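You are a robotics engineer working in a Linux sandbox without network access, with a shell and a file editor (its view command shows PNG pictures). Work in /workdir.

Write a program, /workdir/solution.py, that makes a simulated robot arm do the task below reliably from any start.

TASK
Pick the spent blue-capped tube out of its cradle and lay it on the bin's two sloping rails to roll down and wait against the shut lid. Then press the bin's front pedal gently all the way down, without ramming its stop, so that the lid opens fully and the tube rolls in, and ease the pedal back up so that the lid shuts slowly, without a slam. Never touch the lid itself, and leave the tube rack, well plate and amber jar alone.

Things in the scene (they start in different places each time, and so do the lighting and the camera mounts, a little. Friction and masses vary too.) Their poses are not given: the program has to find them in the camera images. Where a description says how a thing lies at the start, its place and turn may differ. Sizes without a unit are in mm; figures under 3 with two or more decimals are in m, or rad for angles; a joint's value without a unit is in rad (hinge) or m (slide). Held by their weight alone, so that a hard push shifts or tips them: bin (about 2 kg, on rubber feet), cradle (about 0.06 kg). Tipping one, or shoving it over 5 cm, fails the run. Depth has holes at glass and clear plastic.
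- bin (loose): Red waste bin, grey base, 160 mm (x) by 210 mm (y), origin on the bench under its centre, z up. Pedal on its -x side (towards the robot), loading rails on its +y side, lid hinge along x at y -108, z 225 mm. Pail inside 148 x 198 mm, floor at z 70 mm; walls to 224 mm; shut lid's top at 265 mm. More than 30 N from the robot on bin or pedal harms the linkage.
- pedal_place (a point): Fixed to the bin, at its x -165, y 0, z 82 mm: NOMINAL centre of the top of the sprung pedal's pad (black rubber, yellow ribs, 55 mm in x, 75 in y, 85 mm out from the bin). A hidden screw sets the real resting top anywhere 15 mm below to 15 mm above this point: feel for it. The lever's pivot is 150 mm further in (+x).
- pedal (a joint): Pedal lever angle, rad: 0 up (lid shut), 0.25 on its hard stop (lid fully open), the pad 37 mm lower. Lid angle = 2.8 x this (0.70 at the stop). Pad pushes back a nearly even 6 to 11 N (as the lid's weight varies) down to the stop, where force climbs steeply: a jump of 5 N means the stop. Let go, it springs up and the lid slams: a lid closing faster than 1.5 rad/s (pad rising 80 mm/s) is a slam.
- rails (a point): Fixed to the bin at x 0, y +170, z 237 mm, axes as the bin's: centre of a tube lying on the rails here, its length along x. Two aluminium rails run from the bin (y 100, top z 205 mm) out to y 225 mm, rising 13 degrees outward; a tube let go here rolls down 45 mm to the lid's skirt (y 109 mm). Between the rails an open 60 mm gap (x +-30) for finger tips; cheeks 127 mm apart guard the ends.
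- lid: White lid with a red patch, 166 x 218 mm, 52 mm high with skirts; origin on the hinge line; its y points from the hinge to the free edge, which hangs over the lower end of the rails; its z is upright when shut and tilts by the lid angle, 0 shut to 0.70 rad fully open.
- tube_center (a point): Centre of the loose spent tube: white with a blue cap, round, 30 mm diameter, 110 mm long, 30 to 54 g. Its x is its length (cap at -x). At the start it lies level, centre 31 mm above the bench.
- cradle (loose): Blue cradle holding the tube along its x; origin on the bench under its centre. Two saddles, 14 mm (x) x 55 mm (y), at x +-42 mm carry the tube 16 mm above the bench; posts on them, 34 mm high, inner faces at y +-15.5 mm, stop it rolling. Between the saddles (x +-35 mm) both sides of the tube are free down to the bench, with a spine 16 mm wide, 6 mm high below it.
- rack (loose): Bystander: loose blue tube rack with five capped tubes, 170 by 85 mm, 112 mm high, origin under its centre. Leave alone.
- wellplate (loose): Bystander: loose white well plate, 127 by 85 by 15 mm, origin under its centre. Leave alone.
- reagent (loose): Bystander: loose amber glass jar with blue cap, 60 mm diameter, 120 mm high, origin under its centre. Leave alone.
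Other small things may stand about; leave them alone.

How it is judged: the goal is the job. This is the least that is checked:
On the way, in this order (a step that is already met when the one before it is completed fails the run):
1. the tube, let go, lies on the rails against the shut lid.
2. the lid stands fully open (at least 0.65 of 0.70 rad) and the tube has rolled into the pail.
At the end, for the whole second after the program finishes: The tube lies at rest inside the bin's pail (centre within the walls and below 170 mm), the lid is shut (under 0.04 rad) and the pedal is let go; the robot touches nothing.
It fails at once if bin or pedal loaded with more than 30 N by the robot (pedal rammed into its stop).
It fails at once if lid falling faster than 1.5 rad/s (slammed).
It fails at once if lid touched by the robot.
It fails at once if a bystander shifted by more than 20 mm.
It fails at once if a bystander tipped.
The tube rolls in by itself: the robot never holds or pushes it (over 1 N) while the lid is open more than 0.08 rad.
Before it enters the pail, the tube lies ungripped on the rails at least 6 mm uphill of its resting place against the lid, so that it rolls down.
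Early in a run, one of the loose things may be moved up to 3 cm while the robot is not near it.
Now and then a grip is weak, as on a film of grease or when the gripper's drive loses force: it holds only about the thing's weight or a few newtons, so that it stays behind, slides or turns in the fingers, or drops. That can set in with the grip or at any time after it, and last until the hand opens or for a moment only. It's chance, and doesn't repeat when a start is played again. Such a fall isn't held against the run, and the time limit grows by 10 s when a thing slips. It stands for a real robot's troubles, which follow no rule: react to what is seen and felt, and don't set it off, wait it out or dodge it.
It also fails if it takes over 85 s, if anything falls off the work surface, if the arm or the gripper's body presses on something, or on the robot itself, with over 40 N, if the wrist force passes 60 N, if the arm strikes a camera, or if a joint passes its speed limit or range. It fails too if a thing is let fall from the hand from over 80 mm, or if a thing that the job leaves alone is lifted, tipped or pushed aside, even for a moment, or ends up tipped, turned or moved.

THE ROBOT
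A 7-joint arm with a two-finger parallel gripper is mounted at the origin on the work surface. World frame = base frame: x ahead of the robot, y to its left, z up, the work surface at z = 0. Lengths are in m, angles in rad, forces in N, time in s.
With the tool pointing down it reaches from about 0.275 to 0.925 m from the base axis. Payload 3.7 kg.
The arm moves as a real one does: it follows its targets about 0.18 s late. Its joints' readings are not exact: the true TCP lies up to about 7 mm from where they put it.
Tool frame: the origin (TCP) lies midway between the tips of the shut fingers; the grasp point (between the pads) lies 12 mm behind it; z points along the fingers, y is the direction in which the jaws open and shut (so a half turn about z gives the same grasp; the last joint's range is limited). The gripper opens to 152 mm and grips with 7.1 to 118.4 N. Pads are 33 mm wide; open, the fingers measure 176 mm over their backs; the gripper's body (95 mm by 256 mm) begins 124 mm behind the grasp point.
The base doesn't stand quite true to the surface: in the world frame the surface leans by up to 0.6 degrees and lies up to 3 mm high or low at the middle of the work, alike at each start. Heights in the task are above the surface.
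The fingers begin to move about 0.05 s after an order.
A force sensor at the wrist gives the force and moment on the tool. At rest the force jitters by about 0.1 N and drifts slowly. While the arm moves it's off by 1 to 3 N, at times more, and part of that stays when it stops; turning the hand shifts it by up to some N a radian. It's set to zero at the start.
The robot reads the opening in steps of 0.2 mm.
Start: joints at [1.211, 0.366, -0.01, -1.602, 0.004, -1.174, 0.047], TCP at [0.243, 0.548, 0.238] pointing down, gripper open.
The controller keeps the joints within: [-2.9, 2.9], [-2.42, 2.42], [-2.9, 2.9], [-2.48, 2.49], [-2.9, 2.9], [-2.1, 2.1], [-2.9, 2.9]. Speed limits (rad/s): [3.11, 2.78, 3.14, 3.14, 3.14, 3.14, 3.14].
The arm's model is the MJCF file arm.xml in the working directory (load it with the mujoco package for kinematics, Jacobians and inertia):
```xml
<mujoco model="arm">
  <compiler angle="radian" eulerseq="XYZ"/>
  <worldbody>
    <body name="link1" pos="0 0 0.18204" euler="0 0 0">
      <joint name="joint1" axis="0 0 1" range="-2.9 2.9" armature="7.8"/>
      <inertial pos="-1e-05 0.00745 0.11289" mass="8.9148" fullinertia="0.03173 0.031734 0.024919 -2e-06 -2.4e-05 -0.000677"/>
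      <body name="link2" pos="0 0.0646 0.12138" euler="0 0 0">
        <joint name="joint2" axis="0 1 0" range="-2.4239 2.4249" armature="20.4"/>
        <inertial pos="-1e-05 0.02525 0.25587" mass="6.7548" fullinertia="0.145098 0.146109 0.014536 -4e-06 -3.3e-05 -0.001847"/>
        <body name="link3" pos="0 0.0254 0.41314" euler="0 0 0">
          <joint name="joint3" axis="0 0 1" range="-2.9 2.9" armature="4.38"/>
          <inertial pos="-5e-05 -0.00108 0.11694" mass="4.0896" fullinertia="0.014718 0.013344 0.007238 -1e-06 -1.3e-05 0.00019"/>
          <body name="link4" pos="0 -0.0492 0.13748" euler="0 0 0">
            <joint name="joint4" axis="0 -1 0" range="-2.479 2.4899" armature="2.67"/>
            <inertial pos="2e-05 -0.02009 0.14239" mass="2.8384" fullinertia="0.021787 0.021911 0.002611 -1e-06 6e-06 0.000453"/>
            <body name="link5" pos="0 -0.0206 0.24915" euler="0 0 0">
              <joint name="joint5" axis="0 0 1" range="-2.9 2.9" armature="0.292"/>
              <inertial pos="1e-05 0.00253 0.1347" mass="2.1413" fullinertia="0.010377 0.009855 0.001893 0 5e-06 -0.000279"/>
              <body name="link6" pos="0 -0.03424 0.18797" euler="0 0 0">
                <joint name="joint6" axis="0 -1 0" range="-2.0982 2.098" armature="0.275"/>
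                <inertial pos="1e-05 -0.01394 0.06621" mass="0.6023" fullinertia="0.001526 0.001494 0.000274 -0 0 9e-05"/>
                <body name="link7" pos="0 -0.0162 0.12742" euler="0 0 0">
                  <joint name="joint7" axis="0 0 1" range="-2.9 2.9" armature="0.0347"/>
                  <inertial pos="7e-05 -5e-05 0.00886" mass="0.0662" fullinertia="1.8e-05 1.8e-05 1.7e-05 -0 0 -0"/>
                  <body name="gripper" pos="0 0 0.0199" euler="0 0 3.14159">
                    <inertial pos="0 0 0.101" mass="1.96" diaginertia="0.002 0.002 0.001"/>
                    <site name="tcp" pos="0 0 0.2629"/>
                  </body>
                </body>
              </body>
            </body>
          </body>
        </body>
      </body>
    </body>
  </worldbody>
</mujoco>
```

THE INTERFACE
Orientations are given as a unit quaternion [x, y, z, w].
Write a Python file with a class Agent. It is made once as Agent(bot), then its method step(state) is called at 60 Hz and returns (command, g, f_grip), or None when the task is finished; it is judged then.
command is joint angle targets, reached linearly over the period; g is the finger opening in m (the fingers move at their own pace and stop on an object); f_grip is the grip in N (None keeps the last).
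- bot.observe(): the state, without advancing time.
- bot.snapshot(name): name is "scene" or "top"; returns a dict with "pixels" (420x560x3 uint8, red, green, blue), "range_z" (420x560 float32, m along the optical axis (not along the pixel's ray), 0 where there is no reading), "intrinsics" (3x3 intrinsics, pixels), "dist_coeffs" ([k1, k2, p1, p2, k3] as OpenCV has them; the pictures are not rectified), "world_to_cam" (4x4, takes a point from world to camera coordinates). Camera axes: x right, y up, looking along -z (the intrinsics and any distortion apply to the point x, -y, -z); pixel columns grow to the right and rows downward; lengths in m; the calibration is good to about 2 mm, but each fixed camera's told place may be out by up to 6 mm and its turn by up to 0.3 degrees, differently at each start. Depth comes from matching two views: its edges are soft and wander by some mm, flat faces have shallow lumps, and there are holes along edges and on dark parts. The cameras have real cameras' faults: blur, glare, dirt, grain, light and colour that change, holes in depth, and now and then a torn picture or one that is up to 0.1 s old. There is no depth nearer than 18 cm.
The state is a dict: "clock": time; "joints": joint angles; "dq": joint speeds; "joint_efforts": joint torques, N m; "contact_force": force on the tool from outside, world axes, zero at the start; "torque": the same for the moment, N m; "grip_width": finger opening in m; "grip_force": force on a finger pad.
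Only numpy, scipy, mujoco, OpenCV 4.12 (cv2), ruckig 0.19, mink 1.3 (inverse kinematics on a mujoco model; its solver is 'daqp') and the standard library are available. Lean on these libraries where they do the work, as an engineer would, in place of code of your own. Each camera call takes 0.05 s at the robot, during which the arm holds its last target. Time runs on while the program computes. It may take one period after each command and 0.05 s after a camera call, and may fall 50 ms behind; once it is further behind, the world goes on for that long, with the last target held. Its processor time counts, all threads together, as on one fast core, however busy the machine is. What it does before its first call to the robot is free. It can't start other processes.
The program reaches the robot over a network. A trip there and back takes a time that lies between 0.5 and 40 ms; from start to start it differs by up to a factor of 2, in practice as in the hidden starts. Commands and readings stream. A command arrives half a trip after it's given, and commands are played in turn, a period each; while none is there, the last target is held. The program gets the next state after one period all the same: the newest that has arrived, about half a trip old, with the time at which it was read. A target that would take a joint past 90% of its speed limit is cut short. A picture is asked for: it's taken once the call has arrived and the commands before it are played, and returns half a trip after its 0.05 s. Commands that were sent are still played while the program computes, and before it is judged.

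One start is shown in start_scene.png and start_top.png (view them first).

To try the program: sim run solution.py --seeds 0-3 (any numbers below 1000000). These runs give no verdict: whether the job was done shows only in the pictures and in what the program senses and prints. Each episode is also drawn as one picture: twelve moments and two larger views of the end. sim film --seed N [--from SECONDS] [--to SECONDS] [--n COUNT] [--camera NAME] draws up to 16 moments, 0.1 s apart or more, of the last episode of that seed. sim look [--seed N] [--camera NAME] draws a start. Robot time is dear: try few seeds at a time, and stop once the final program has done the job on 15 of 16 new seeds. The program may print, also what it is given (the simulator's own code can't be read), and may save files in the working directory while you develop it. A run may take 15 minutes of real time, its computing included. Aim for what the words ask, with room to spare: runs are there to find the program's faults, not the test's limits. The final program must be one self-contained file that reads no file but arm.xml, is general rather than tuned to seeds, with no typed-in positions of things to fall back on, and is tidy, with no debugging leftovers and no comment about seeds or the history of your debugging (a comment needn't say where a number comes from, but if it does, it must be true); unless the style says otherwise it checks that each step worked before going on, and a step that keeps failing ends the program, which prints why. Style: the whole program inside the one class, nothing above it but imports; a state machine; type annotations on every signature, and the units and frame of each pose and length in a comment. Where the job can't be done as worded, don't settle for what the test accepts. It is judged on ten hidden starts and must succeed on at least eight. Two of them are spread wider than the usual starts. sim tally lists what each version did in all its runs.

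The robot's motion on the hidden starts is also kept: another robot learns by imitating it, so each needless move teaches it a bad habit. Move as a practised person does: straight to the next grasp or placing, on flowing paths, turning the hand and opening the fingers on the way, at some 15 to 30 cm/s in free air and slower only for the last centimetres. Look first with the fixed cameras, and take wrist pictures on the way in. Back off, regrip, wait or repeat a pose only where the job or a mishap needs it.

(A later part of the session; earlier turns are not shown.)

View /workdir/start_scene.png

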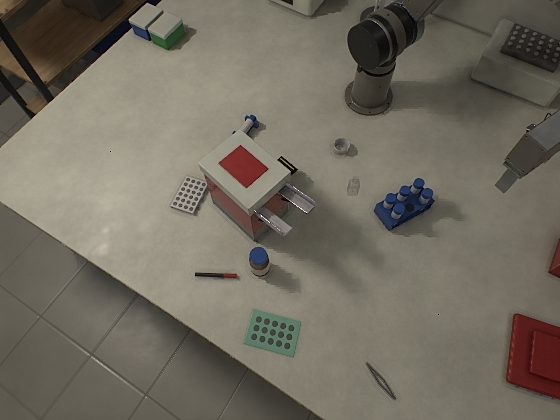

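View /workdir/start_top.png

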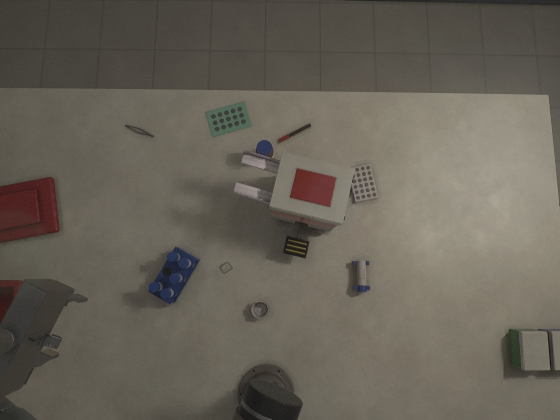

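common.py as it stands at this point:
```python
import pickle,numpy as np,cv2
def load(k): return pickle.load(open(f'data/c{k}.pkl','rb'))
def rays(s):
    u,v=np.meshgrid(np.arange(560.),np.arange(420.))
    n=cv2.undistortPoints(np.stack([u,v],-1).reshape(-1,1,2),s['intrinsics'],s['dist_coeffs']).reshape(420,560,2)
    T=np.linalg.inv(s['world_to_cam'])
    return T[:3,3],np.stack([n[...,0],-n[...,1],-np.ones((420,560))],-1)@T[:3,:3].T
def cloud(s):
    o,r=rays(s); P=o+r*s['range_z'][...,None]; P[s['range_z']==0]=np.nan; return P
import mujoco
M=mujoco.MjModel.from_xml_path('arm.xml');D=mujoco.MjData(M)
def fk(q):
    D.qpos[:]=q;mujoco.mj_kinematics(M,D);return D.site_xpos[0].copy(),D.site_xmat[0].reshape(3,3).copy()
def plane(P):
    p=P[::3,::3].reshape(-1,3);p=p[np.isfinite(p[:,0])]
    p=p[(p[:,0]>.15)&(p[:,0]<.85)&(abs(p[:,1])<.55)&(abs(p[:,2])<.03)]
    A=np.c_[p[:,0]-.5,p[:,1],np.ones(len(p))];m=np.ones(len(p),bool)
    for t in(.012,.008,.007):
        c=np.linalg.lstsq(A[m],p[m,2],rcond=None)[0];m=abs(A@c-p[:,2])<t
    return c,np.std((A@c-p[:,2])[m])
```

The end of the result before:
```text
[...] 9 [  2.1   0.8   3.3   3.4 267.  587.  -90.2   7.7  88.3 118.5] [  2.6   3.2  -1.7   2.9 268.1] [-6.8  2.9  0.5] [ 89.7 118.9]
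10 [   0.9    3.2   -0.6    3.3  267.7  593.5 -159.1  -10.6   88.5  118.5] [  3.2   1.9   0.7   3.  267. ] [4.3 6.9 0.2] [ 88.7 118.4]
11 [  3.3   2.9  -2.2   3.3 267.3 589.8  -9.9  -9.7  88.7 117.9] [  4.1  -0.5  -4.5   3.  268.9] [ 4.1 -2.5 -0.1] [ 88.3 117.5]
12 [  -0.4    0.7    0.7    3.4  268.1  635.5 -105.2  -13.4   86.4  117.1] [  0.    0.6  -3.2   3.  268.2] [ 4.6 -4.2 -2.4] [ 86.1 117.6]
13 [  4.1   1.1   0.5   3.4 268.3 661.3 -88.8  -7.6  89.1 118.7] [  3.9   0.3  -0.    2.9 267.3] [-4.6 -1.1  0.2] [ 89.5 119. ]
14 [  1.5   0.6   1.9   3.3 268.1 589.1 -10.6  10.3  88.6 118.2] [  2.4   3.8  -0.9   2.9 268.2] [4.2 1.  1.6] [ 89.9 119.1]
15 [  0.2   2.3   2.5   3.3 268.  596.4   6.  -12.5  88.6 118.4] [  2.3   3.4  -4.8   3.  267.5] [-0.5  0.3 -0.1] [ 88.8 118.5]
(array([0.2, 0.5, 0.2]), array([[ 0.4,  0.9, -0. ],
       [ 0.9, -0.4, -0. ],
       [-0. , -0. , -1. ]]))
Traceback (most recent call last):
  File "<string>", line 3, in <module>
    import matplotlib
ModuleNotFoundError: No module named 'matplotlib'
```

```bash
cd /workdir; cat > ex1.py <<'E'
import numpy as np, pickle, mujoco, mink
from scipy.spatial.transform import Rotation as Ro, Slerp
class Agent:
    def __init__(s, bot):
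        s.bot=bot; s.m=mujoco.MjModel.from_xml_path('arm.xml'); s.c=mink.Configuration(s.m)
        s.t=mink.FrameTask('tcp','site',1.,.3); s.po=mink.PostureTask(s.m,1e-2); s.g=s.run(); s.log=[]; s.w=.152
    def step(s, st):
        s.st=st; s.log.append((st,s.c.q.copy()))
        try: next(s.g)
        except StopIteration: return None
        return s.c.q.copy(), s.w, 20.
    def go(s,p,R,T):
        X=s.c.get_transform_frame_to_world('tcp','site');p0=X.translation().copy()
        sl=Slerp([0,1],Ro.from_matrix([X.rotation().as_matrix(),R]));n=int(T*60)
        for i in range(1,n+1):
            u=i/n;u=u**3*(10-15*u+6*u*u)
            s.t.set_target(mink.SE3.from_rotation_and_translation(mink.SO3.from_matrix(sl(u).as_matrix()),p0+(np.array(p)-p0)*u))
            for _ in range(2): s.c.integrate_inplace(mink.solve_ik(s.c,[s.t,s.po],1/60,'daqp',1e-6),1/60)
            yield
    def run(s):
        s.c.update(s.st['joints']); s.po.set_target(s.st['joints']); out=[]
        for p,yaw,tilt,w in [((.5,.25,.36),0,0,.06),((.45,.15,.36),120,0,.152),((.55,.15,.42),0,60,0.),((.5,0,.42),0,-45,.06),((.42,-.3,.16),0,0,.07)]:
            s.w=w
            R=Ro.from_euler('z',yaw,degrees=True).as_matrix()@Ro.from_euler('y' if tilt>0 else 'x',-tilt,degrees=True).as_matrix()@np.diag([1,-1,-1.])
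            yield from s.go(p,R,2.2)
            for _ in range(30): yield
            out.append({'st':s.st,**{n:[s.bot.snapshot(n) for _ in range(2)] for n in('top','scene')}})
        pickle.dump((out,s.log),open('ex1.pkl','wb'))
E
sim run ex1.py --seeds 0-0; cat > v3.py <<'E'
from common import *
out,log=pickle.load(open('ex1.pkl','rb'))
cv2.imwrite('o.png',np.vstack([np.hstack([d[n][0]['pixels'][...,::-1] for d in out]) for n in('top','scene')]))
rows=[]
for d in out:
    p,R=fk(d['st']['joints']);ims=[np.zeros((700,420,3),'u1'),np.zeros((700,640,3),'u1')]
    for im in ims:
        im[::100]=60;c=im.shape[1]//2;im[:,c%100::100]=60
    for n,col in(('top',(0,255,0)),('scene',(255,100,255))):
      for s in d[n]:
        Q=(cloud(s).reshape(-1,3)-p)@R*1e3;Q=Q[(abs(Q[:,0])<104)&(abs(Q[:,1])<159)&(Q[:,2]<40)&(Q[:,2]>-299)]
        ims[0][(600+2*Q[:,2]).astype(int),(210+2*Q[:,0]).astype(int)]=col
        ims[1][(600+2*Q[:,2]).astype(int),(320+2*Q[:,1]).astype(int)]=col
    rows.append(np.hstack(ims))
rows.append(rows[0]*0)
cv2.imwrite('o2.png',np.vstack([np.hstack(rows[i:i+2]) for i in(0,2,4)]))
E
python v3.py
```

View /workdir/o.png

View /workdir/o2.png

```text
seed 0: ran (15.97 s)
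  peaks (forces smoothed over 0.04 s; joint_speed as a share of its limit): {'wrist_N': 2.64, 'joint_speed': 0.89}
seed 0 drawn, picture: /workdir/pics/film_17_0.png
1 run
```

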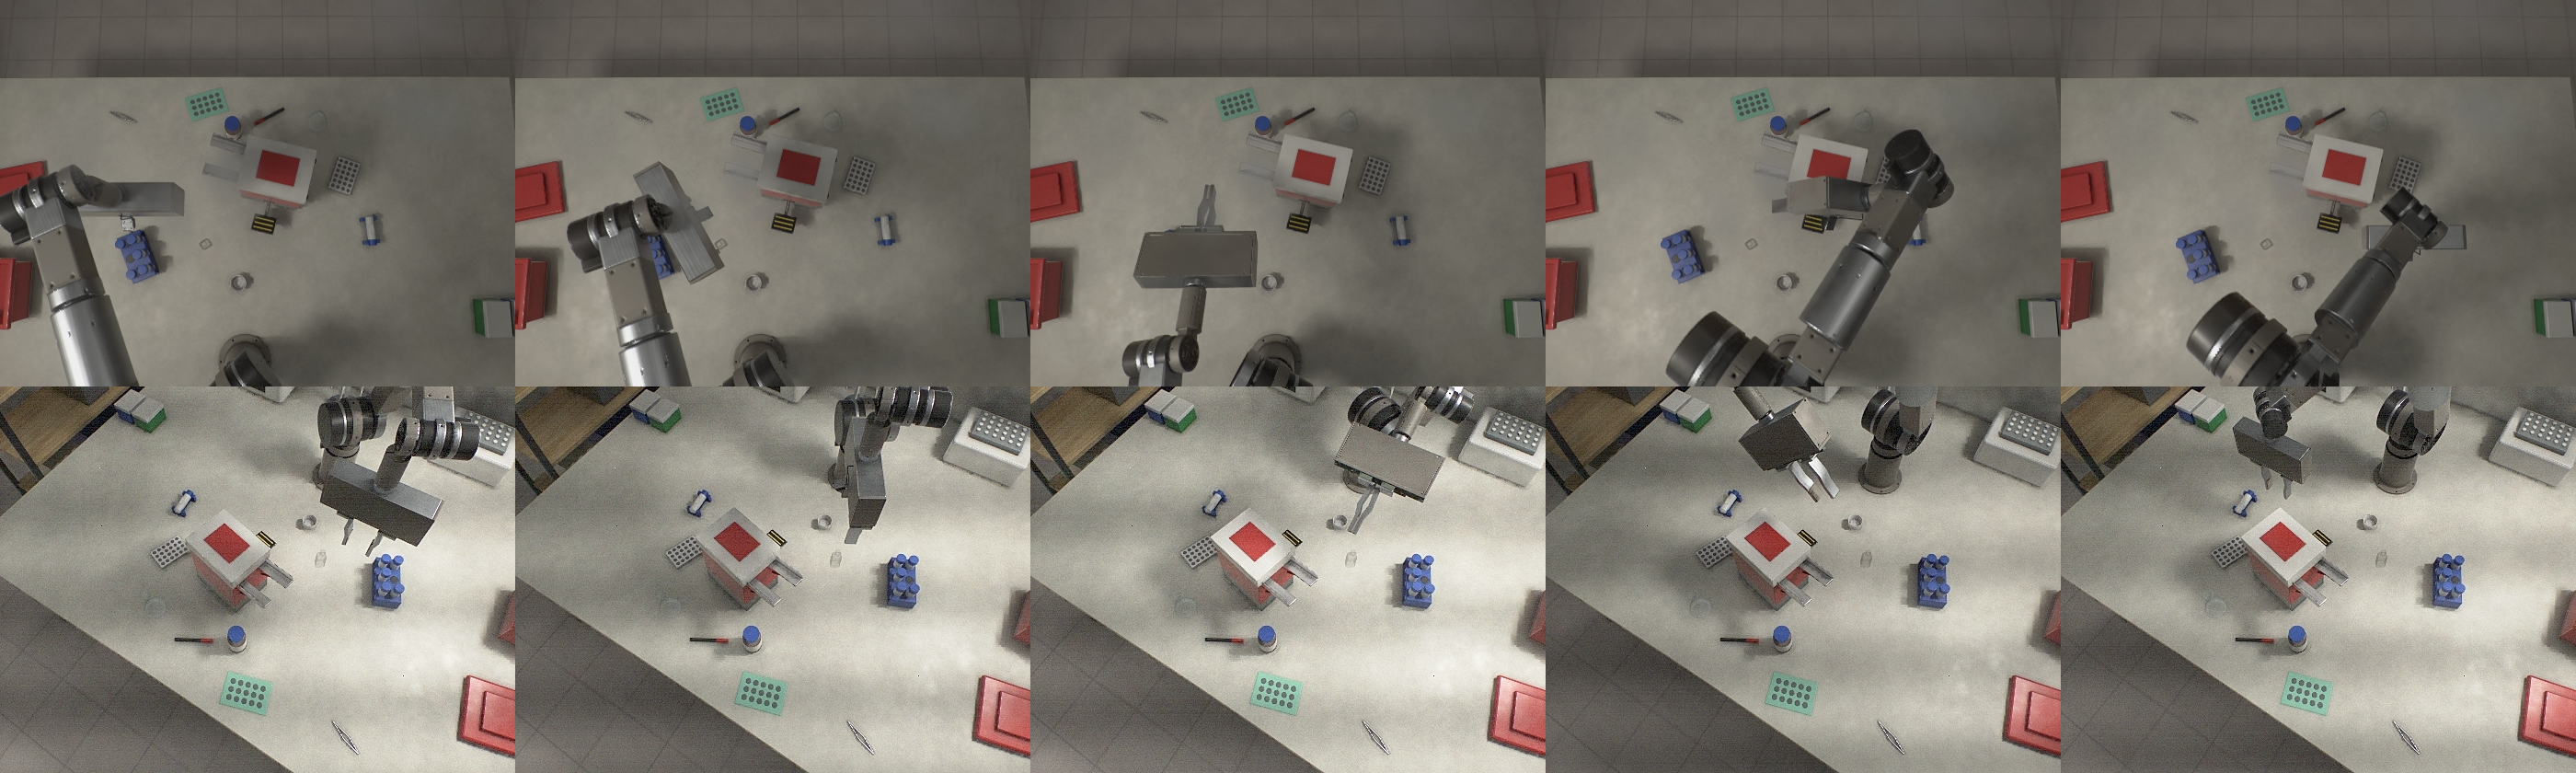

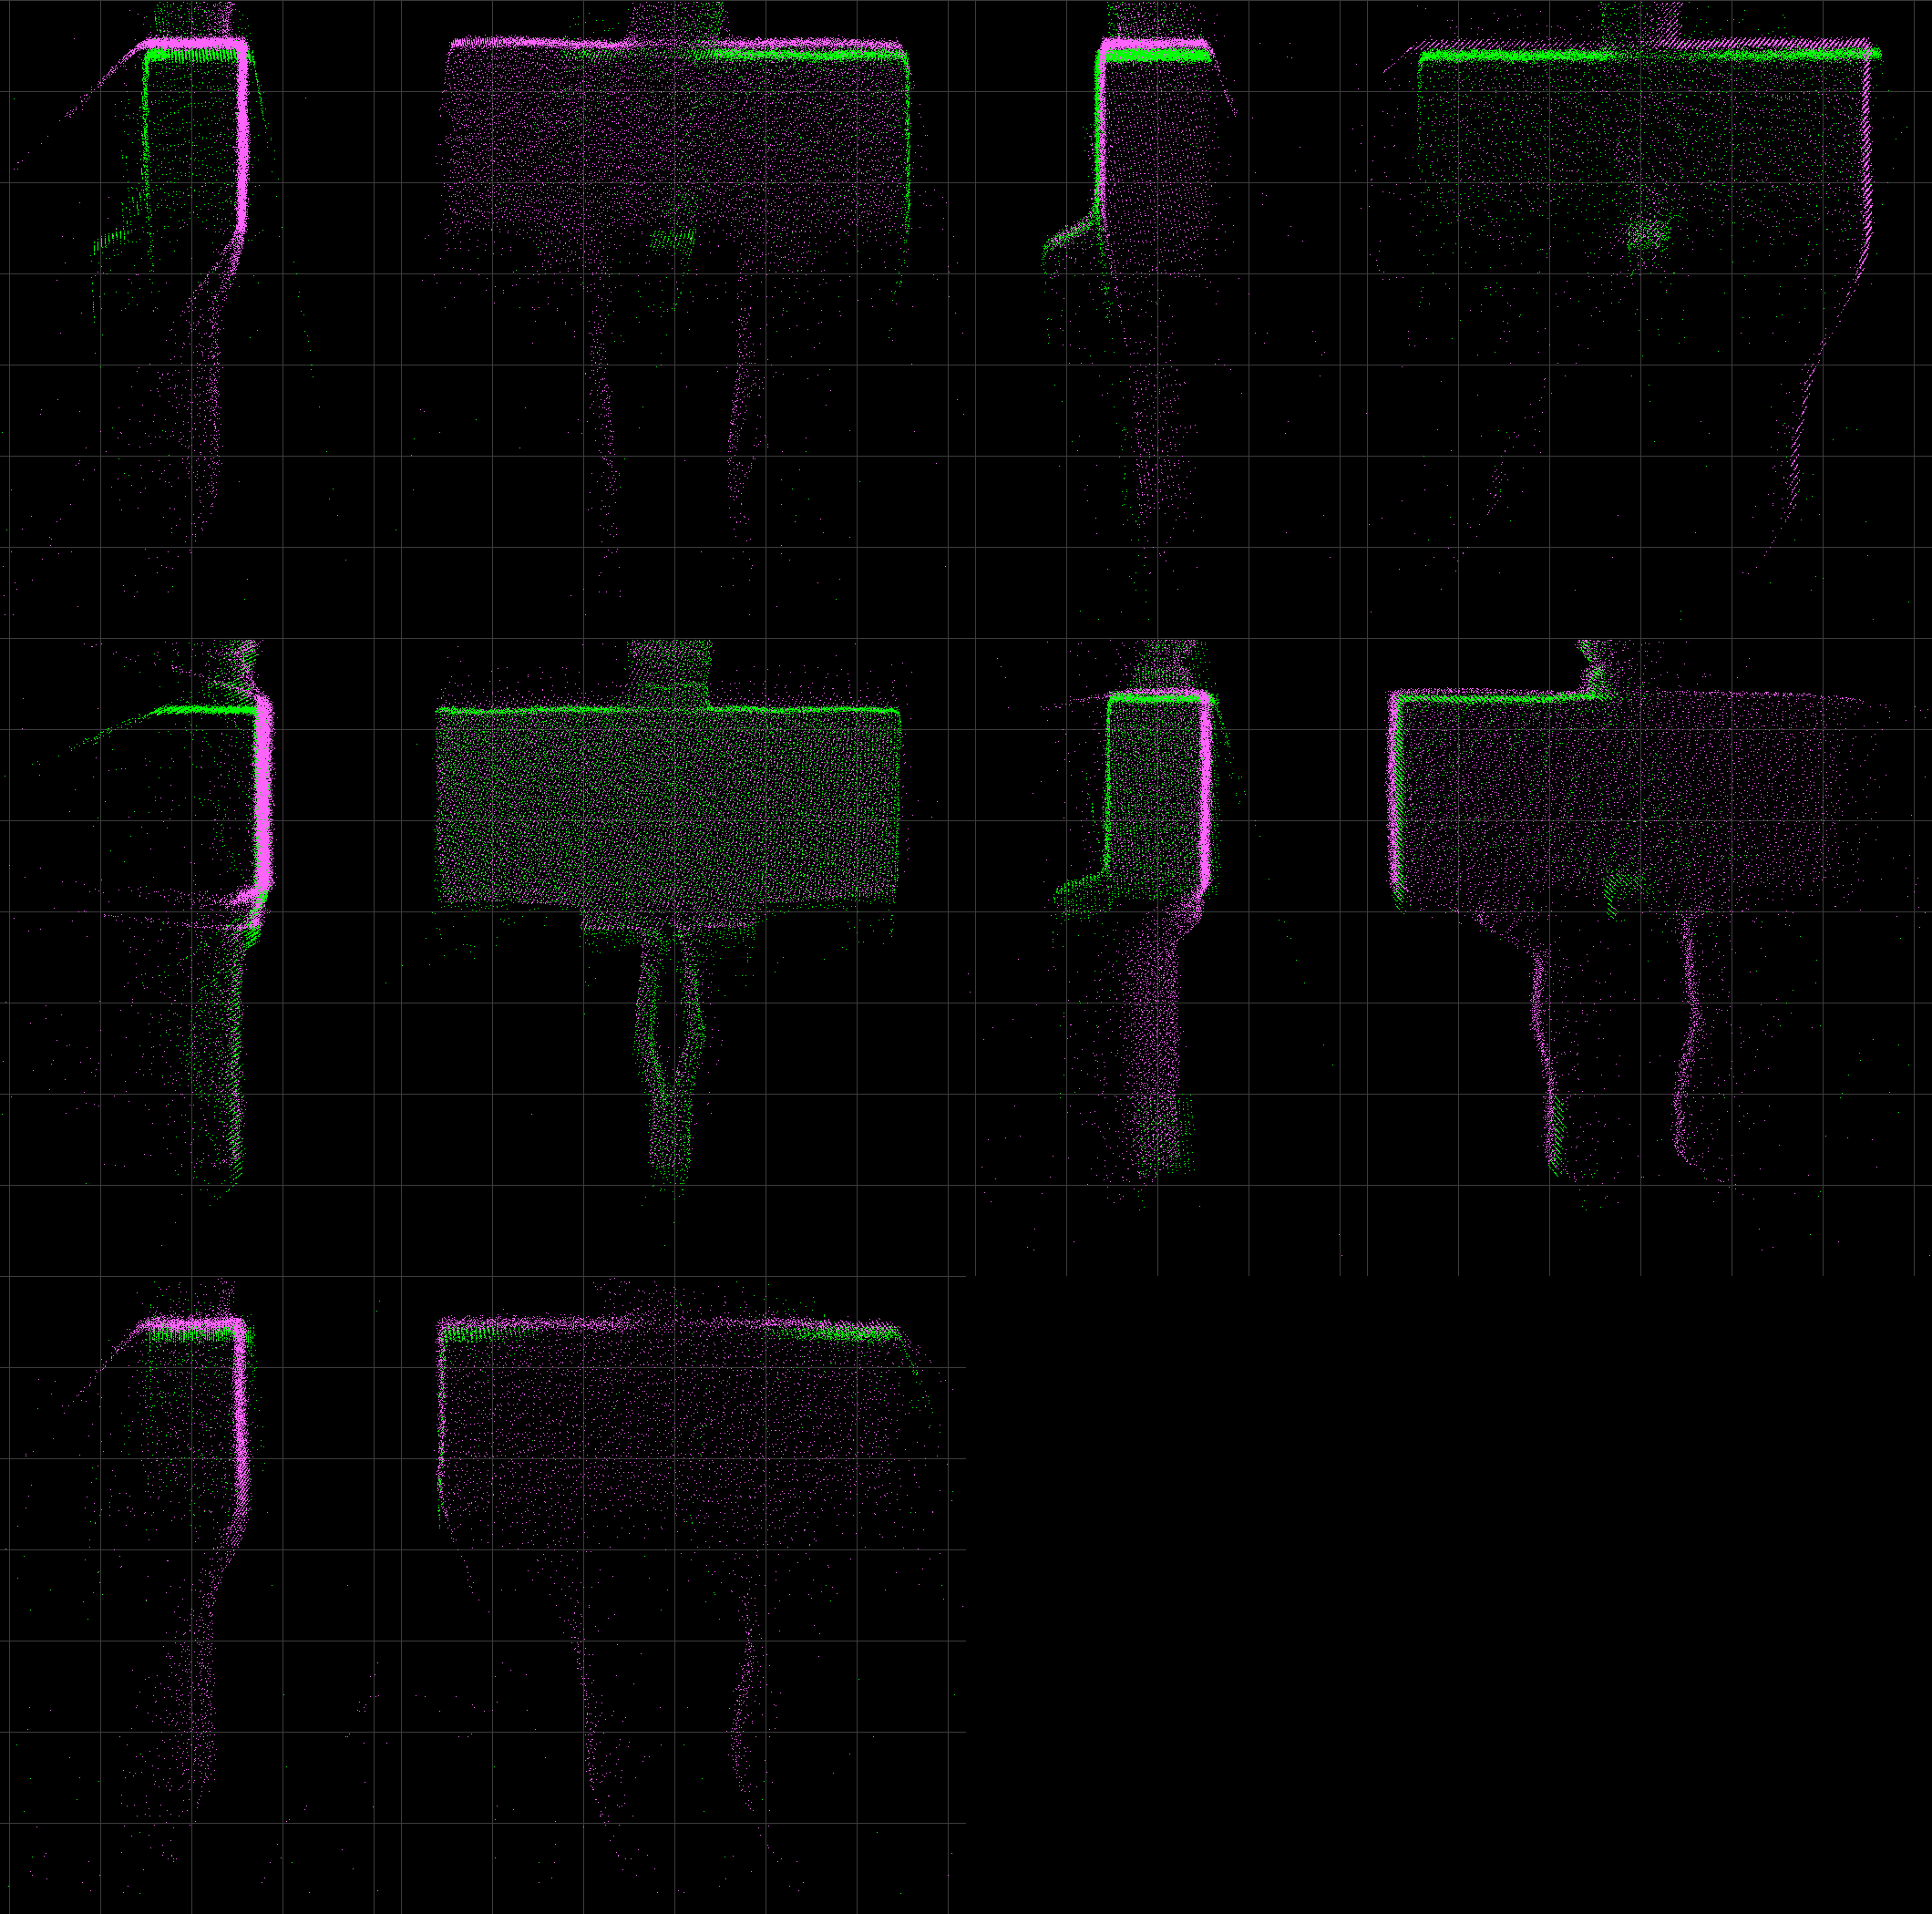

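```bash
cd /workdir; cat >> common.py <<'E'
def plot(name,t,series,W=1600,H=230):
    ims=[]
    cols=[(0,0,220),(0,150,0),(220,0,0),(0,0,0),(200,0,200),(0,160,200),(150,150,0)]
    t=np.asarray(t)
    for lab,Y in series:
        Y=np.asarray(Y,float).reshape(len(t),-1);im=np.full((H,W,3),255,'u1');lo,hi=Y.min(),Y.max()+1e-9
        X=lambda a:(60+(a-t[0])/(t[-1]-t[0])*(W-70))
        for v in np.linspace(lo,hi,6):
            y=int(H-15-(v-lo)/(hi-lo)*(H-30));cv2.line(im,(60,y),(W,y),(225,)*3);cv2.putText(im,f'{v:.1f}',(2,y+4),0,.4,(0,0,0))
        for s in range(int(t[0])+1,int(t[-1])+1):
            cv2.line(im,(int(X(s)),0),(int(X(s)),H),(225,)*3);cv2.putText(im,str(s),(int(X(s)),H-2),0,.35,(0,0,0))
        for j in range(Y.shape[1]):
            cv2.polylines(im,[np.c_[X(t),H-15-(Y[:,j]-lo)/(hi-lo)*(H-30)].astype('i4')],False,cols[j%7],1,cv2.LINE_AA)
        cv2.putText(im,lab,(70,12),0,.5,(0,0,0));ims.append(im)
    cv2.imwrite(name,np.vstack(ims))
E
cat > v4.py <<'E'
from common import *
out,log=pickle.load(open('ex1.pkl','rb'));log=log[1:]
t=[s['clock'] for s,q in log]
a=np.array([fk(s['joints'])[0] for s,q in log]);b=np.array([fk(q)[0] for s,q in log])
plot('o.png',t,[('pos',np.c_[a,b]*1e3),('err clip',np.clip((a-b)*1e3,-4,4)),('F',[s['contact_force'] for s,q in log]),('w',[s['grip_width']*1e3 for s,q in log]),('gf',[s['grip_force'] for s,q in log]),('q',[q for s,q in log])])
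E
python v4.py
```

View /workdir/o.png

View /workdir/pics/film_17_0.png

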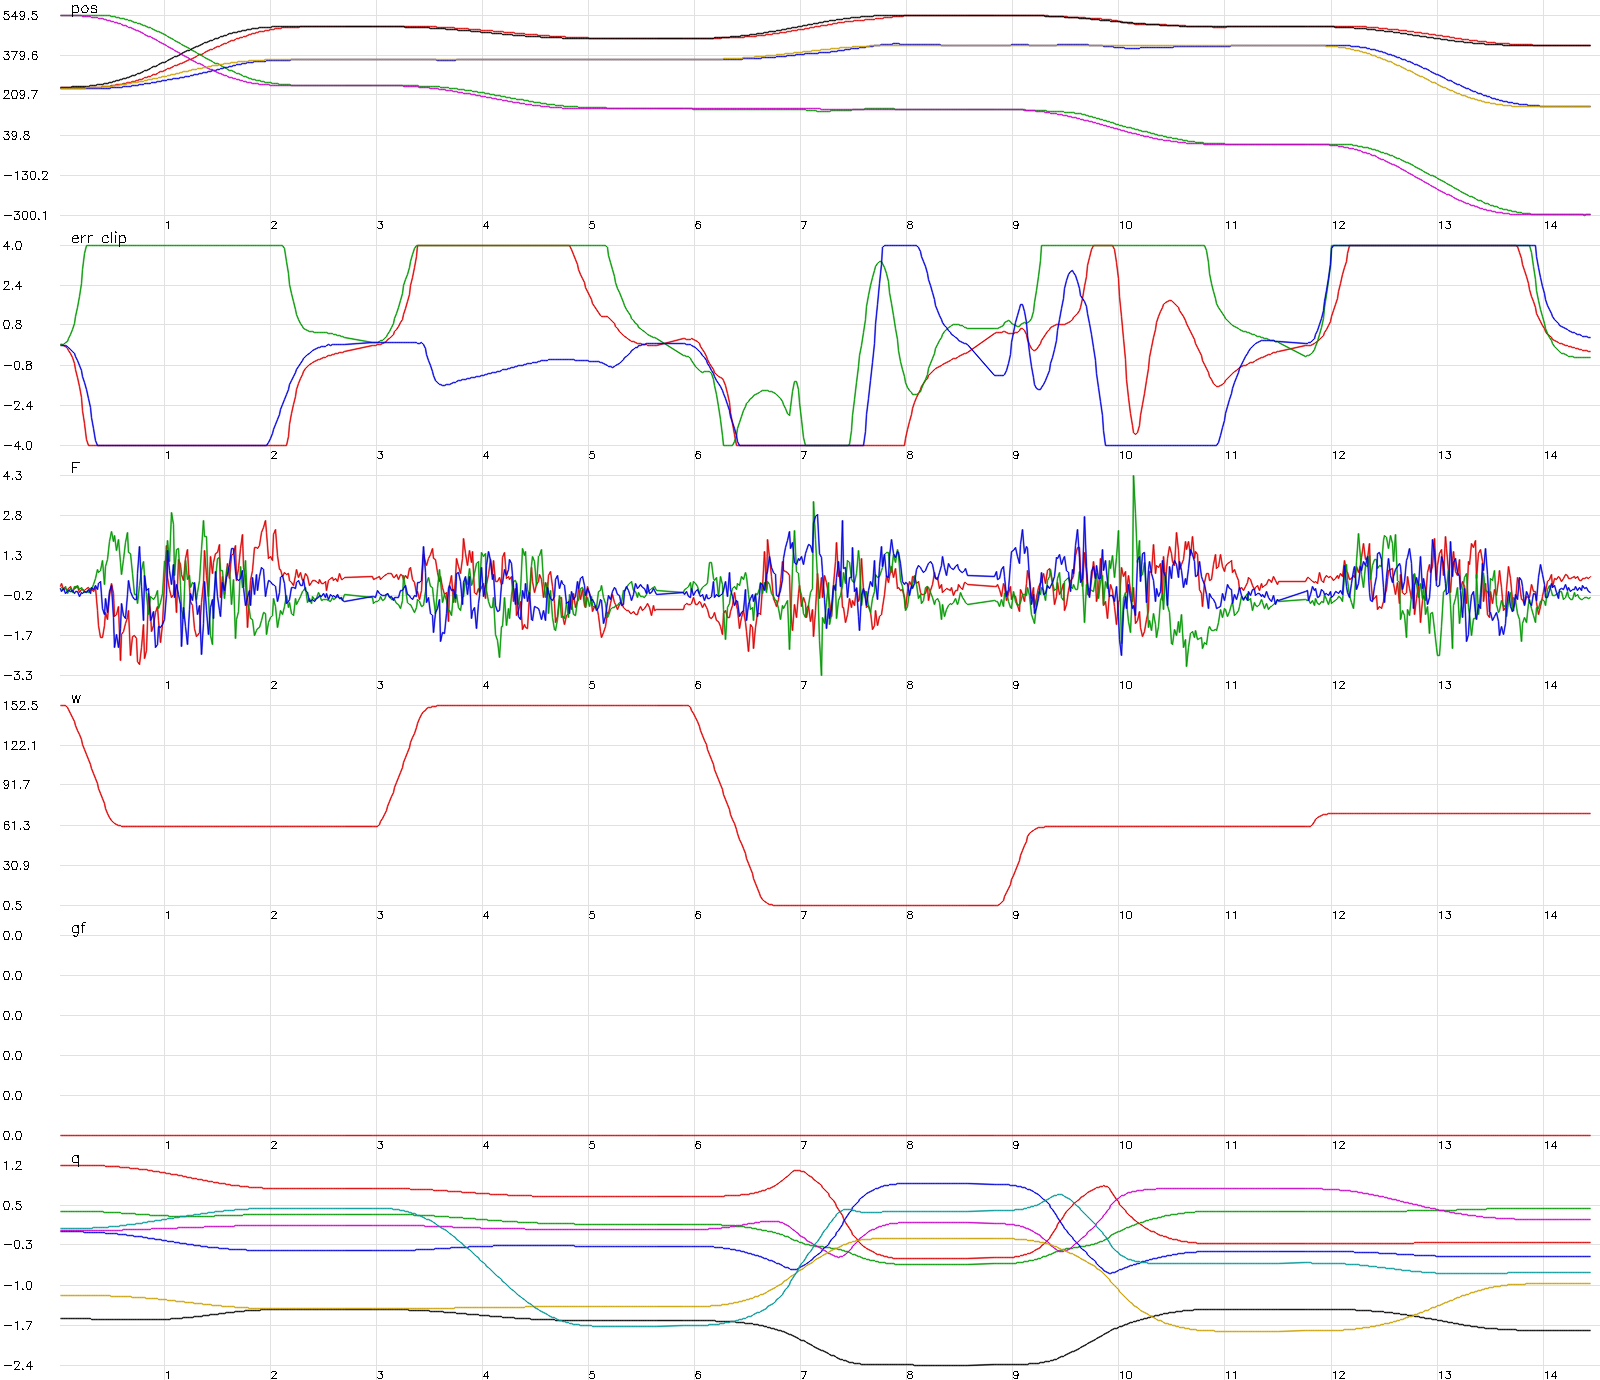

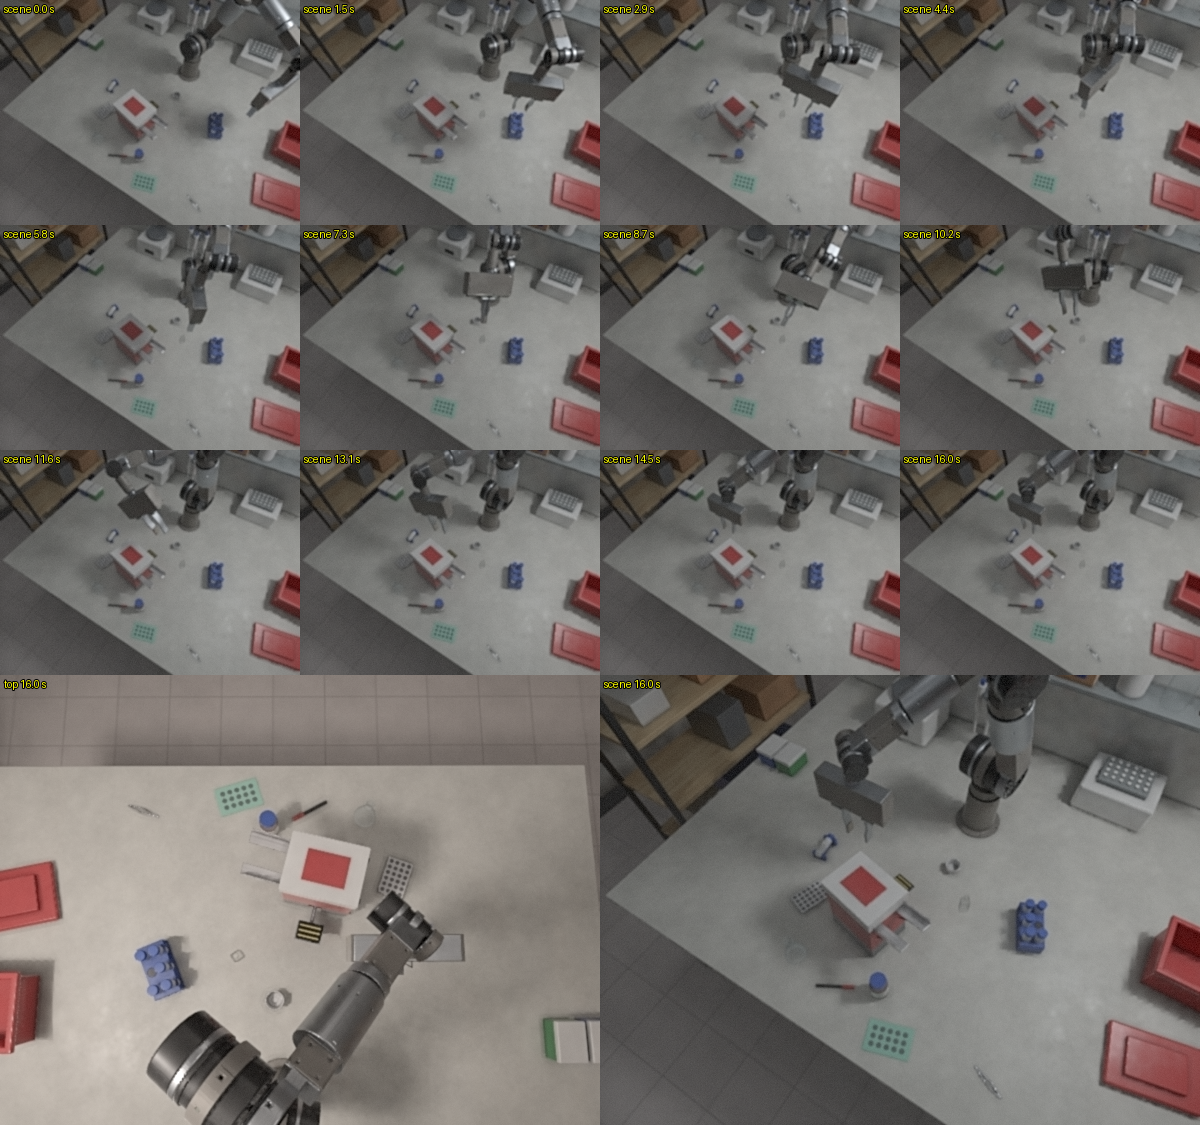

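```bash
cd /workdir; cat > a2.py <<'E'
from common import *
np.set_printoptions(precision=1,suppress=True,linewidth=200)
big=[];allp=[];allc=[]
for k in range(16):
    d=load(k)
    for n in('top','scene'):
        g=[cv2.GaussianBlur(s['pixels'].astype('f4').mean(2),(0,0),1) for s in d[n]]
        g=[a/a.mean() for a in g];med=np.median(g,0)
        sc=[np.sort(np.percentile(abs(a-med),98,axis=1))[-15] for a in g]
        z=[s['range_z'] for s in d[n]];ok=(z[0]>0)&(z[1]>0)
        print(k,n,np.array(sc)*100,'holes',[(a==0).mean().round(3) for a in z],'both',((z[0]==0)&(z[1]==0)).mean().round(3),'dz',np.percentile(abs(z[0]-z[1])[ok],[68,99])*1e3)
        big+=[(a,k,n,i) for i,a in enumerate(sc)]
        s=d[n][0];P=cloud(s);c,sd=plane(P);o,r=rays(s)
        h=P[...,2]-(c[0]*(P[...,0]-.5)+c[1]*P[...,1]+c[2])
        im=s['pixels'].astype(float)
        red=(im[...,0]-im[...,1])/(im[...,0]+im[...,1]+10)
        m=(red>.2)&~(abs(h-.265)>.012)
        m=cv2.morphologyEx(m.astype('u1'),cv2.MORPH_OPEN,np.ones((3,3)))
        m[:,:100]=0;m[:,450:]=0
        N,L,S,_=cv2.connectedComponentsWithStats(m);m=L==1+S[1:,4].argmax()
        z=np.nanmedian(P[m][:,2]);t=(z-o[2])/r[m][:,2];xy=(o+r[m]*t[:,None])[:,:2]
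        w,V=np.linalg.eigh(np.cov(xy.T));a=np.arctan(V[1,0]/V[0,0])
        Q=np.dstack([(P[...,:2]-xy.mean(0))@np.array([[np.cos(a),-np.sin(a)],[np.sin(a),np.cos(a)]]),h])*1e3
        m=(abs(Q[...,0])<215)&(abs(Q[...,1]-50)<195)&(h>.012)&(h<.29);allp.append(Q[m]);allc.append(im[m][:,::-1])
Q=np.vstack(allp);C=np.clip(np.vstack(allc)*1.2,0,255);i=np.random.permutation(len(Q));Q=Q[i];C=C[i]
ims=[np.zeros((900,900,3),'u1') for _ in range(4)]
for im in ims: im[50::100]=(0,90,0);im[:,50::100]=(0,90,0)
m=Q[:,2]>215;ims[0][(450-2*Q[~m,0]).astype(int),(550-2*Q[~m,1]).astype(int)]=C[~m];ims[0][(450-2*Q[m,0]).astype(int),(550-2*Q[m,1]).astype(int)]=C[m]
m=abs(Q[:,1])<30;ims[1][(850-2*Q[m,2]).astype(int),(450+2*Q[m,0]).astype(int)]=C[m]
m=abs(Q[:,0])<70;ims[2][(850-2*Q[m,2]).astype(int),(550-2*Q[m,1]).astype(int)]=C[m]
m=abs(Q[:,1]-170)<10;ims[3][(850-2*Q[m,2]).astype(int),(450+2*Q[m,0]).astype(int)]=C[m]
cv2.imwrite('o.png',np.vstack([np.hstack(ims[:2]),np.hstack(ims[2:])]))
big.sort(reverse=True);print(big[:4])
cv2.imwrite('o2.png',np.hstack([load(k)[n][i]['pixels'][...,::-1] for a,k,n,i in big[:3]]))
E
python a2.py
```

View /workdir/o.png

View /workdir/o2.png

```text
0 top [0.7 0.7 0.7] holes [np.float64(0.026), np.float64(0.026), np.float64(0.03)] both 0.013 dz [ 6.5 28.4]
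0 scene [11.3 22.2 14.7] holes [np.float64(0.025), np.float64(0.025), np.float64(0.026)] both 0.016 dz [ 5.5 19. ]
1 top [1.1 1.4 1.2] holes [np.float64(0.024), np.float64(0.025), np.float64(0.024)] both 0.012 dz [ 6.4 25.2]
1 scene [7.8 7.1 5.6] holes [np.float64(0.023), np.float64(0.024), np.float64(0.025)] both 0.014 dz [ 5.5 19.1]
2 top [0.6 0.6 0.6] holes [np.float64(0.04), np.float64(0.037), np.float64(0.051)] both 0.015 dz [ 6.3 22.4]
2 scene [ 3.  22.8  8.2] holes [np.float64(0.023), np.float64(0.024), np.float64(0.023)] both 0.015 dz [ 5.2 18. ]
3 top [4.  6.7 5.4] holes [np.float64(0.027), np.float64(0.028), np.float64(0.027)] both 0.012 dz [ 6.7 29.2]
3 scene [4.  4.4 6.7] holes [np.float64(0.024), np.float64(0.025), np.float64(0.023)] both 0.015 dz [ 5.5 18.9]
4 top [ 5.3 10.1  7.6] holes [np.float64(0.027), np.float64(0.028), np.float64(0.028)] both 0.013 dz [ 6.7 29.7]
4 scene [10.5 12.3 10. ] holes [np.float64(0.025), np.float64(0.024), np.float64(0.025)] both 0.015 dz [ 5.4 18.9]
5 top [0.5 0.5 0.5] holes [np.float64(0.048), np.float64(0.048), np.float64(0.051)] both 0.016 dz [ 6.6 28.1]
5 scene [21.2  5.8  6.2] holes [np.float64(0.025), np.float64(0.025), np.float64(0.025)] both 0.015 dz [ 5.4 18.4]
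6 top [5.  8.4 6.6] holes [np.float64(0.023), np.float64(0.024), np.float64(0.024)] both 0.012 dz [ 5.9 17.7]
6 scene [5.2 1.8 1.8] holes [np.float64(0.026), np.float64(0.026), np.float64(0.026)] both 0.016 dz [ 5.3 19.5]
7 top [1.1 1.8 1.5] holes [np.float64(0.027), np.float64(0.026), np.float64(0.027)] both 0.012 dz [ 6.5 28.7]
7 scene [1.8 1.8 6.8] holes [np.float64(0.023), np.float64(0.021), np.float64(0.028)] both 0.012 dz [ 5.2 18. ]
8 top [11.2 14.8  7.7] holes [np.float64(0.025), np.float64(0.022), np.float64(0.024)] both 0.012 dz [ 5.9 18. ]
8 scene [ 0.1 29.5  0.1] holes [np.float64(0.028), np.float64(0.027), np.float64(0.028)] both 0.017 dz [ 5.3 20.7]
9 top [2.7 2.7 2.6] holes [np.float64(0.061), np.float64(0.057), np.float64(0.056)] both 0.017 dz [ 6.8 30.1]
9 scene [ 0.7  1.6 26.2] holes [np.float64(0.024), np.float64(0.024), np.float64(0.023)] both 0.015 dz [ 5.4 18.4]
10 top [0.8 0.9 0.9] holes [np.float64(0.028), np.float64(0.028), np.float64(0.027)] both 0.014 dz [ 6.6 27.8]
10 scene [0.7 8.8 0.8] holes [np.float64(0.024), np.float64(0.023), np.float64(0.023)] both 0.015 dz [ 5.4 18.3]
11 top [0.9 0.8 0.9] holes [np.float64(0.025), np.float64(0.025), np.float64(0.024)] both 0.012 dz [ 6.6 28.2]
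11 scene [1.  1.9 1.5] holes [np.float64(0.023), np.float64(0.023), np.float64(0.022)] both 0.014 dz [ 5.5 19.1]
12 top [19.  25.4 15.4] holes [np.float64(0.09), np.float64(0.095), np.float64(0.093)] both 0.022 dz [ 6.8 27.6]
12 scene [1.5 0.2 0.2] holes [np.float64(0.025), np.float64(0.026), np.float64(0.027)] both 0.015 dz [ 5.5 18.9]
13 top [2.5 2.7 2.5] holes [np.float64(0.026), np.float64(0.028), np.float64(0.026)] both 0.014 dz [ 6.4 24.2]
13 scene [0.7 1.  1.6] holes [np.float64(0.027), np.float64(0.027), np.float64(0.025)] both 0.016 dz [ 5.5 19.1]
14 top [ 9.3 38.5  9.2] holes [np.float64(0.028), np.float64(0.031), np.float64(0.026)] both 0.012 dz [ 6.4 25. ]
14 scene [22.9 30.9 16.2] holes [np.float64(0.022), np.float64(0.022), np.float64(0.022)] both 0.012 dz [ 5.4 18.5]
15 top [0.9 1.  1. ] holes [np.float64(0.027), np.float64(0.028), np.float64(0.028)] both 0.013 dz [ 6.6 28.6]
15 scene [2.3 4.4 3.5] holes [np.float64(0.026), np.float64(0.023), np.float64(0.025)] both 0.014 dz [ 5.3 18.3]
[(np.float32(0.38511488), 14, 'top', 1), (np.float32(0.3093268), 14, 'scene', 1), (np.float32(0.29523942), 8, 'scene', 1), (np.float32(0.26188874), 9, 'scene', 2)]
```

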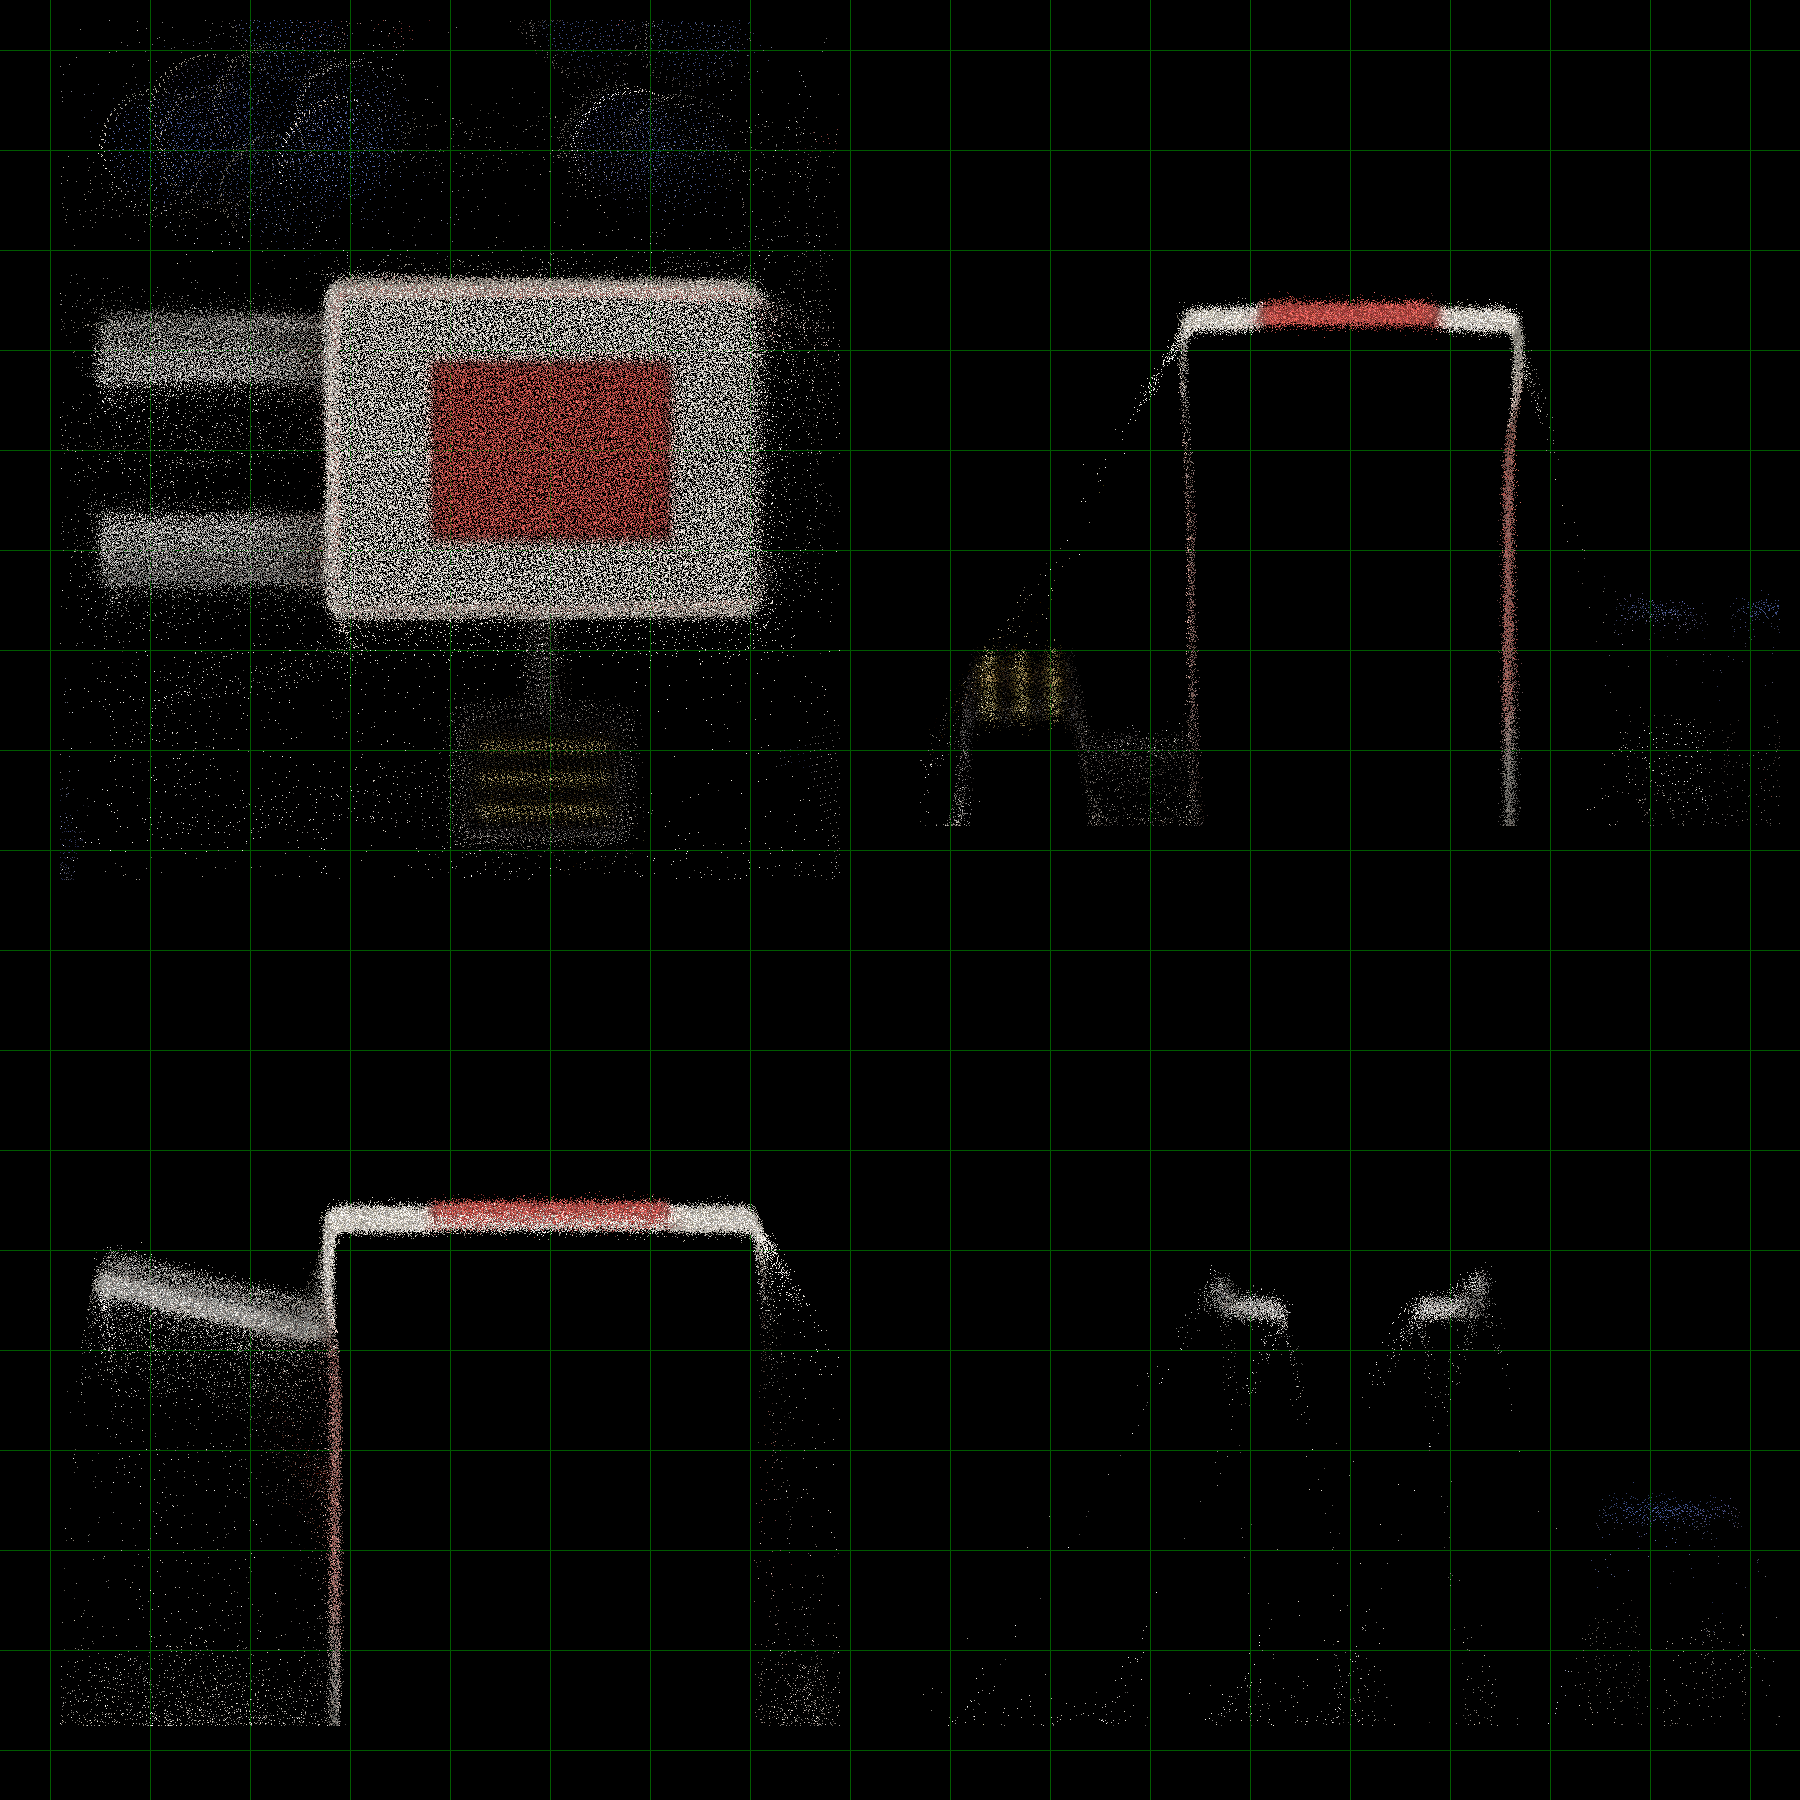

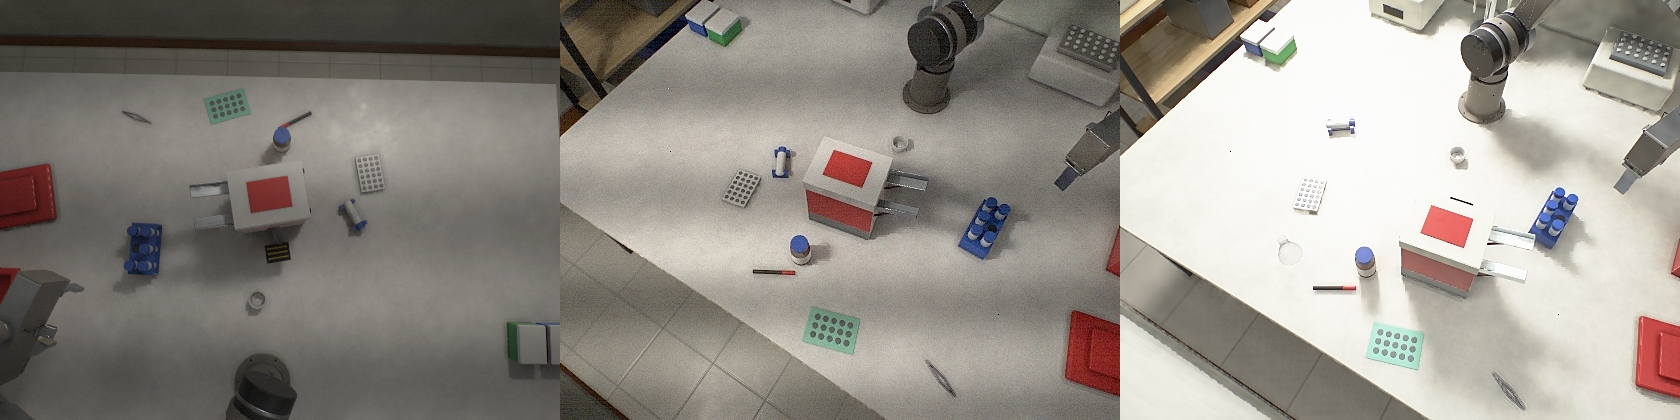

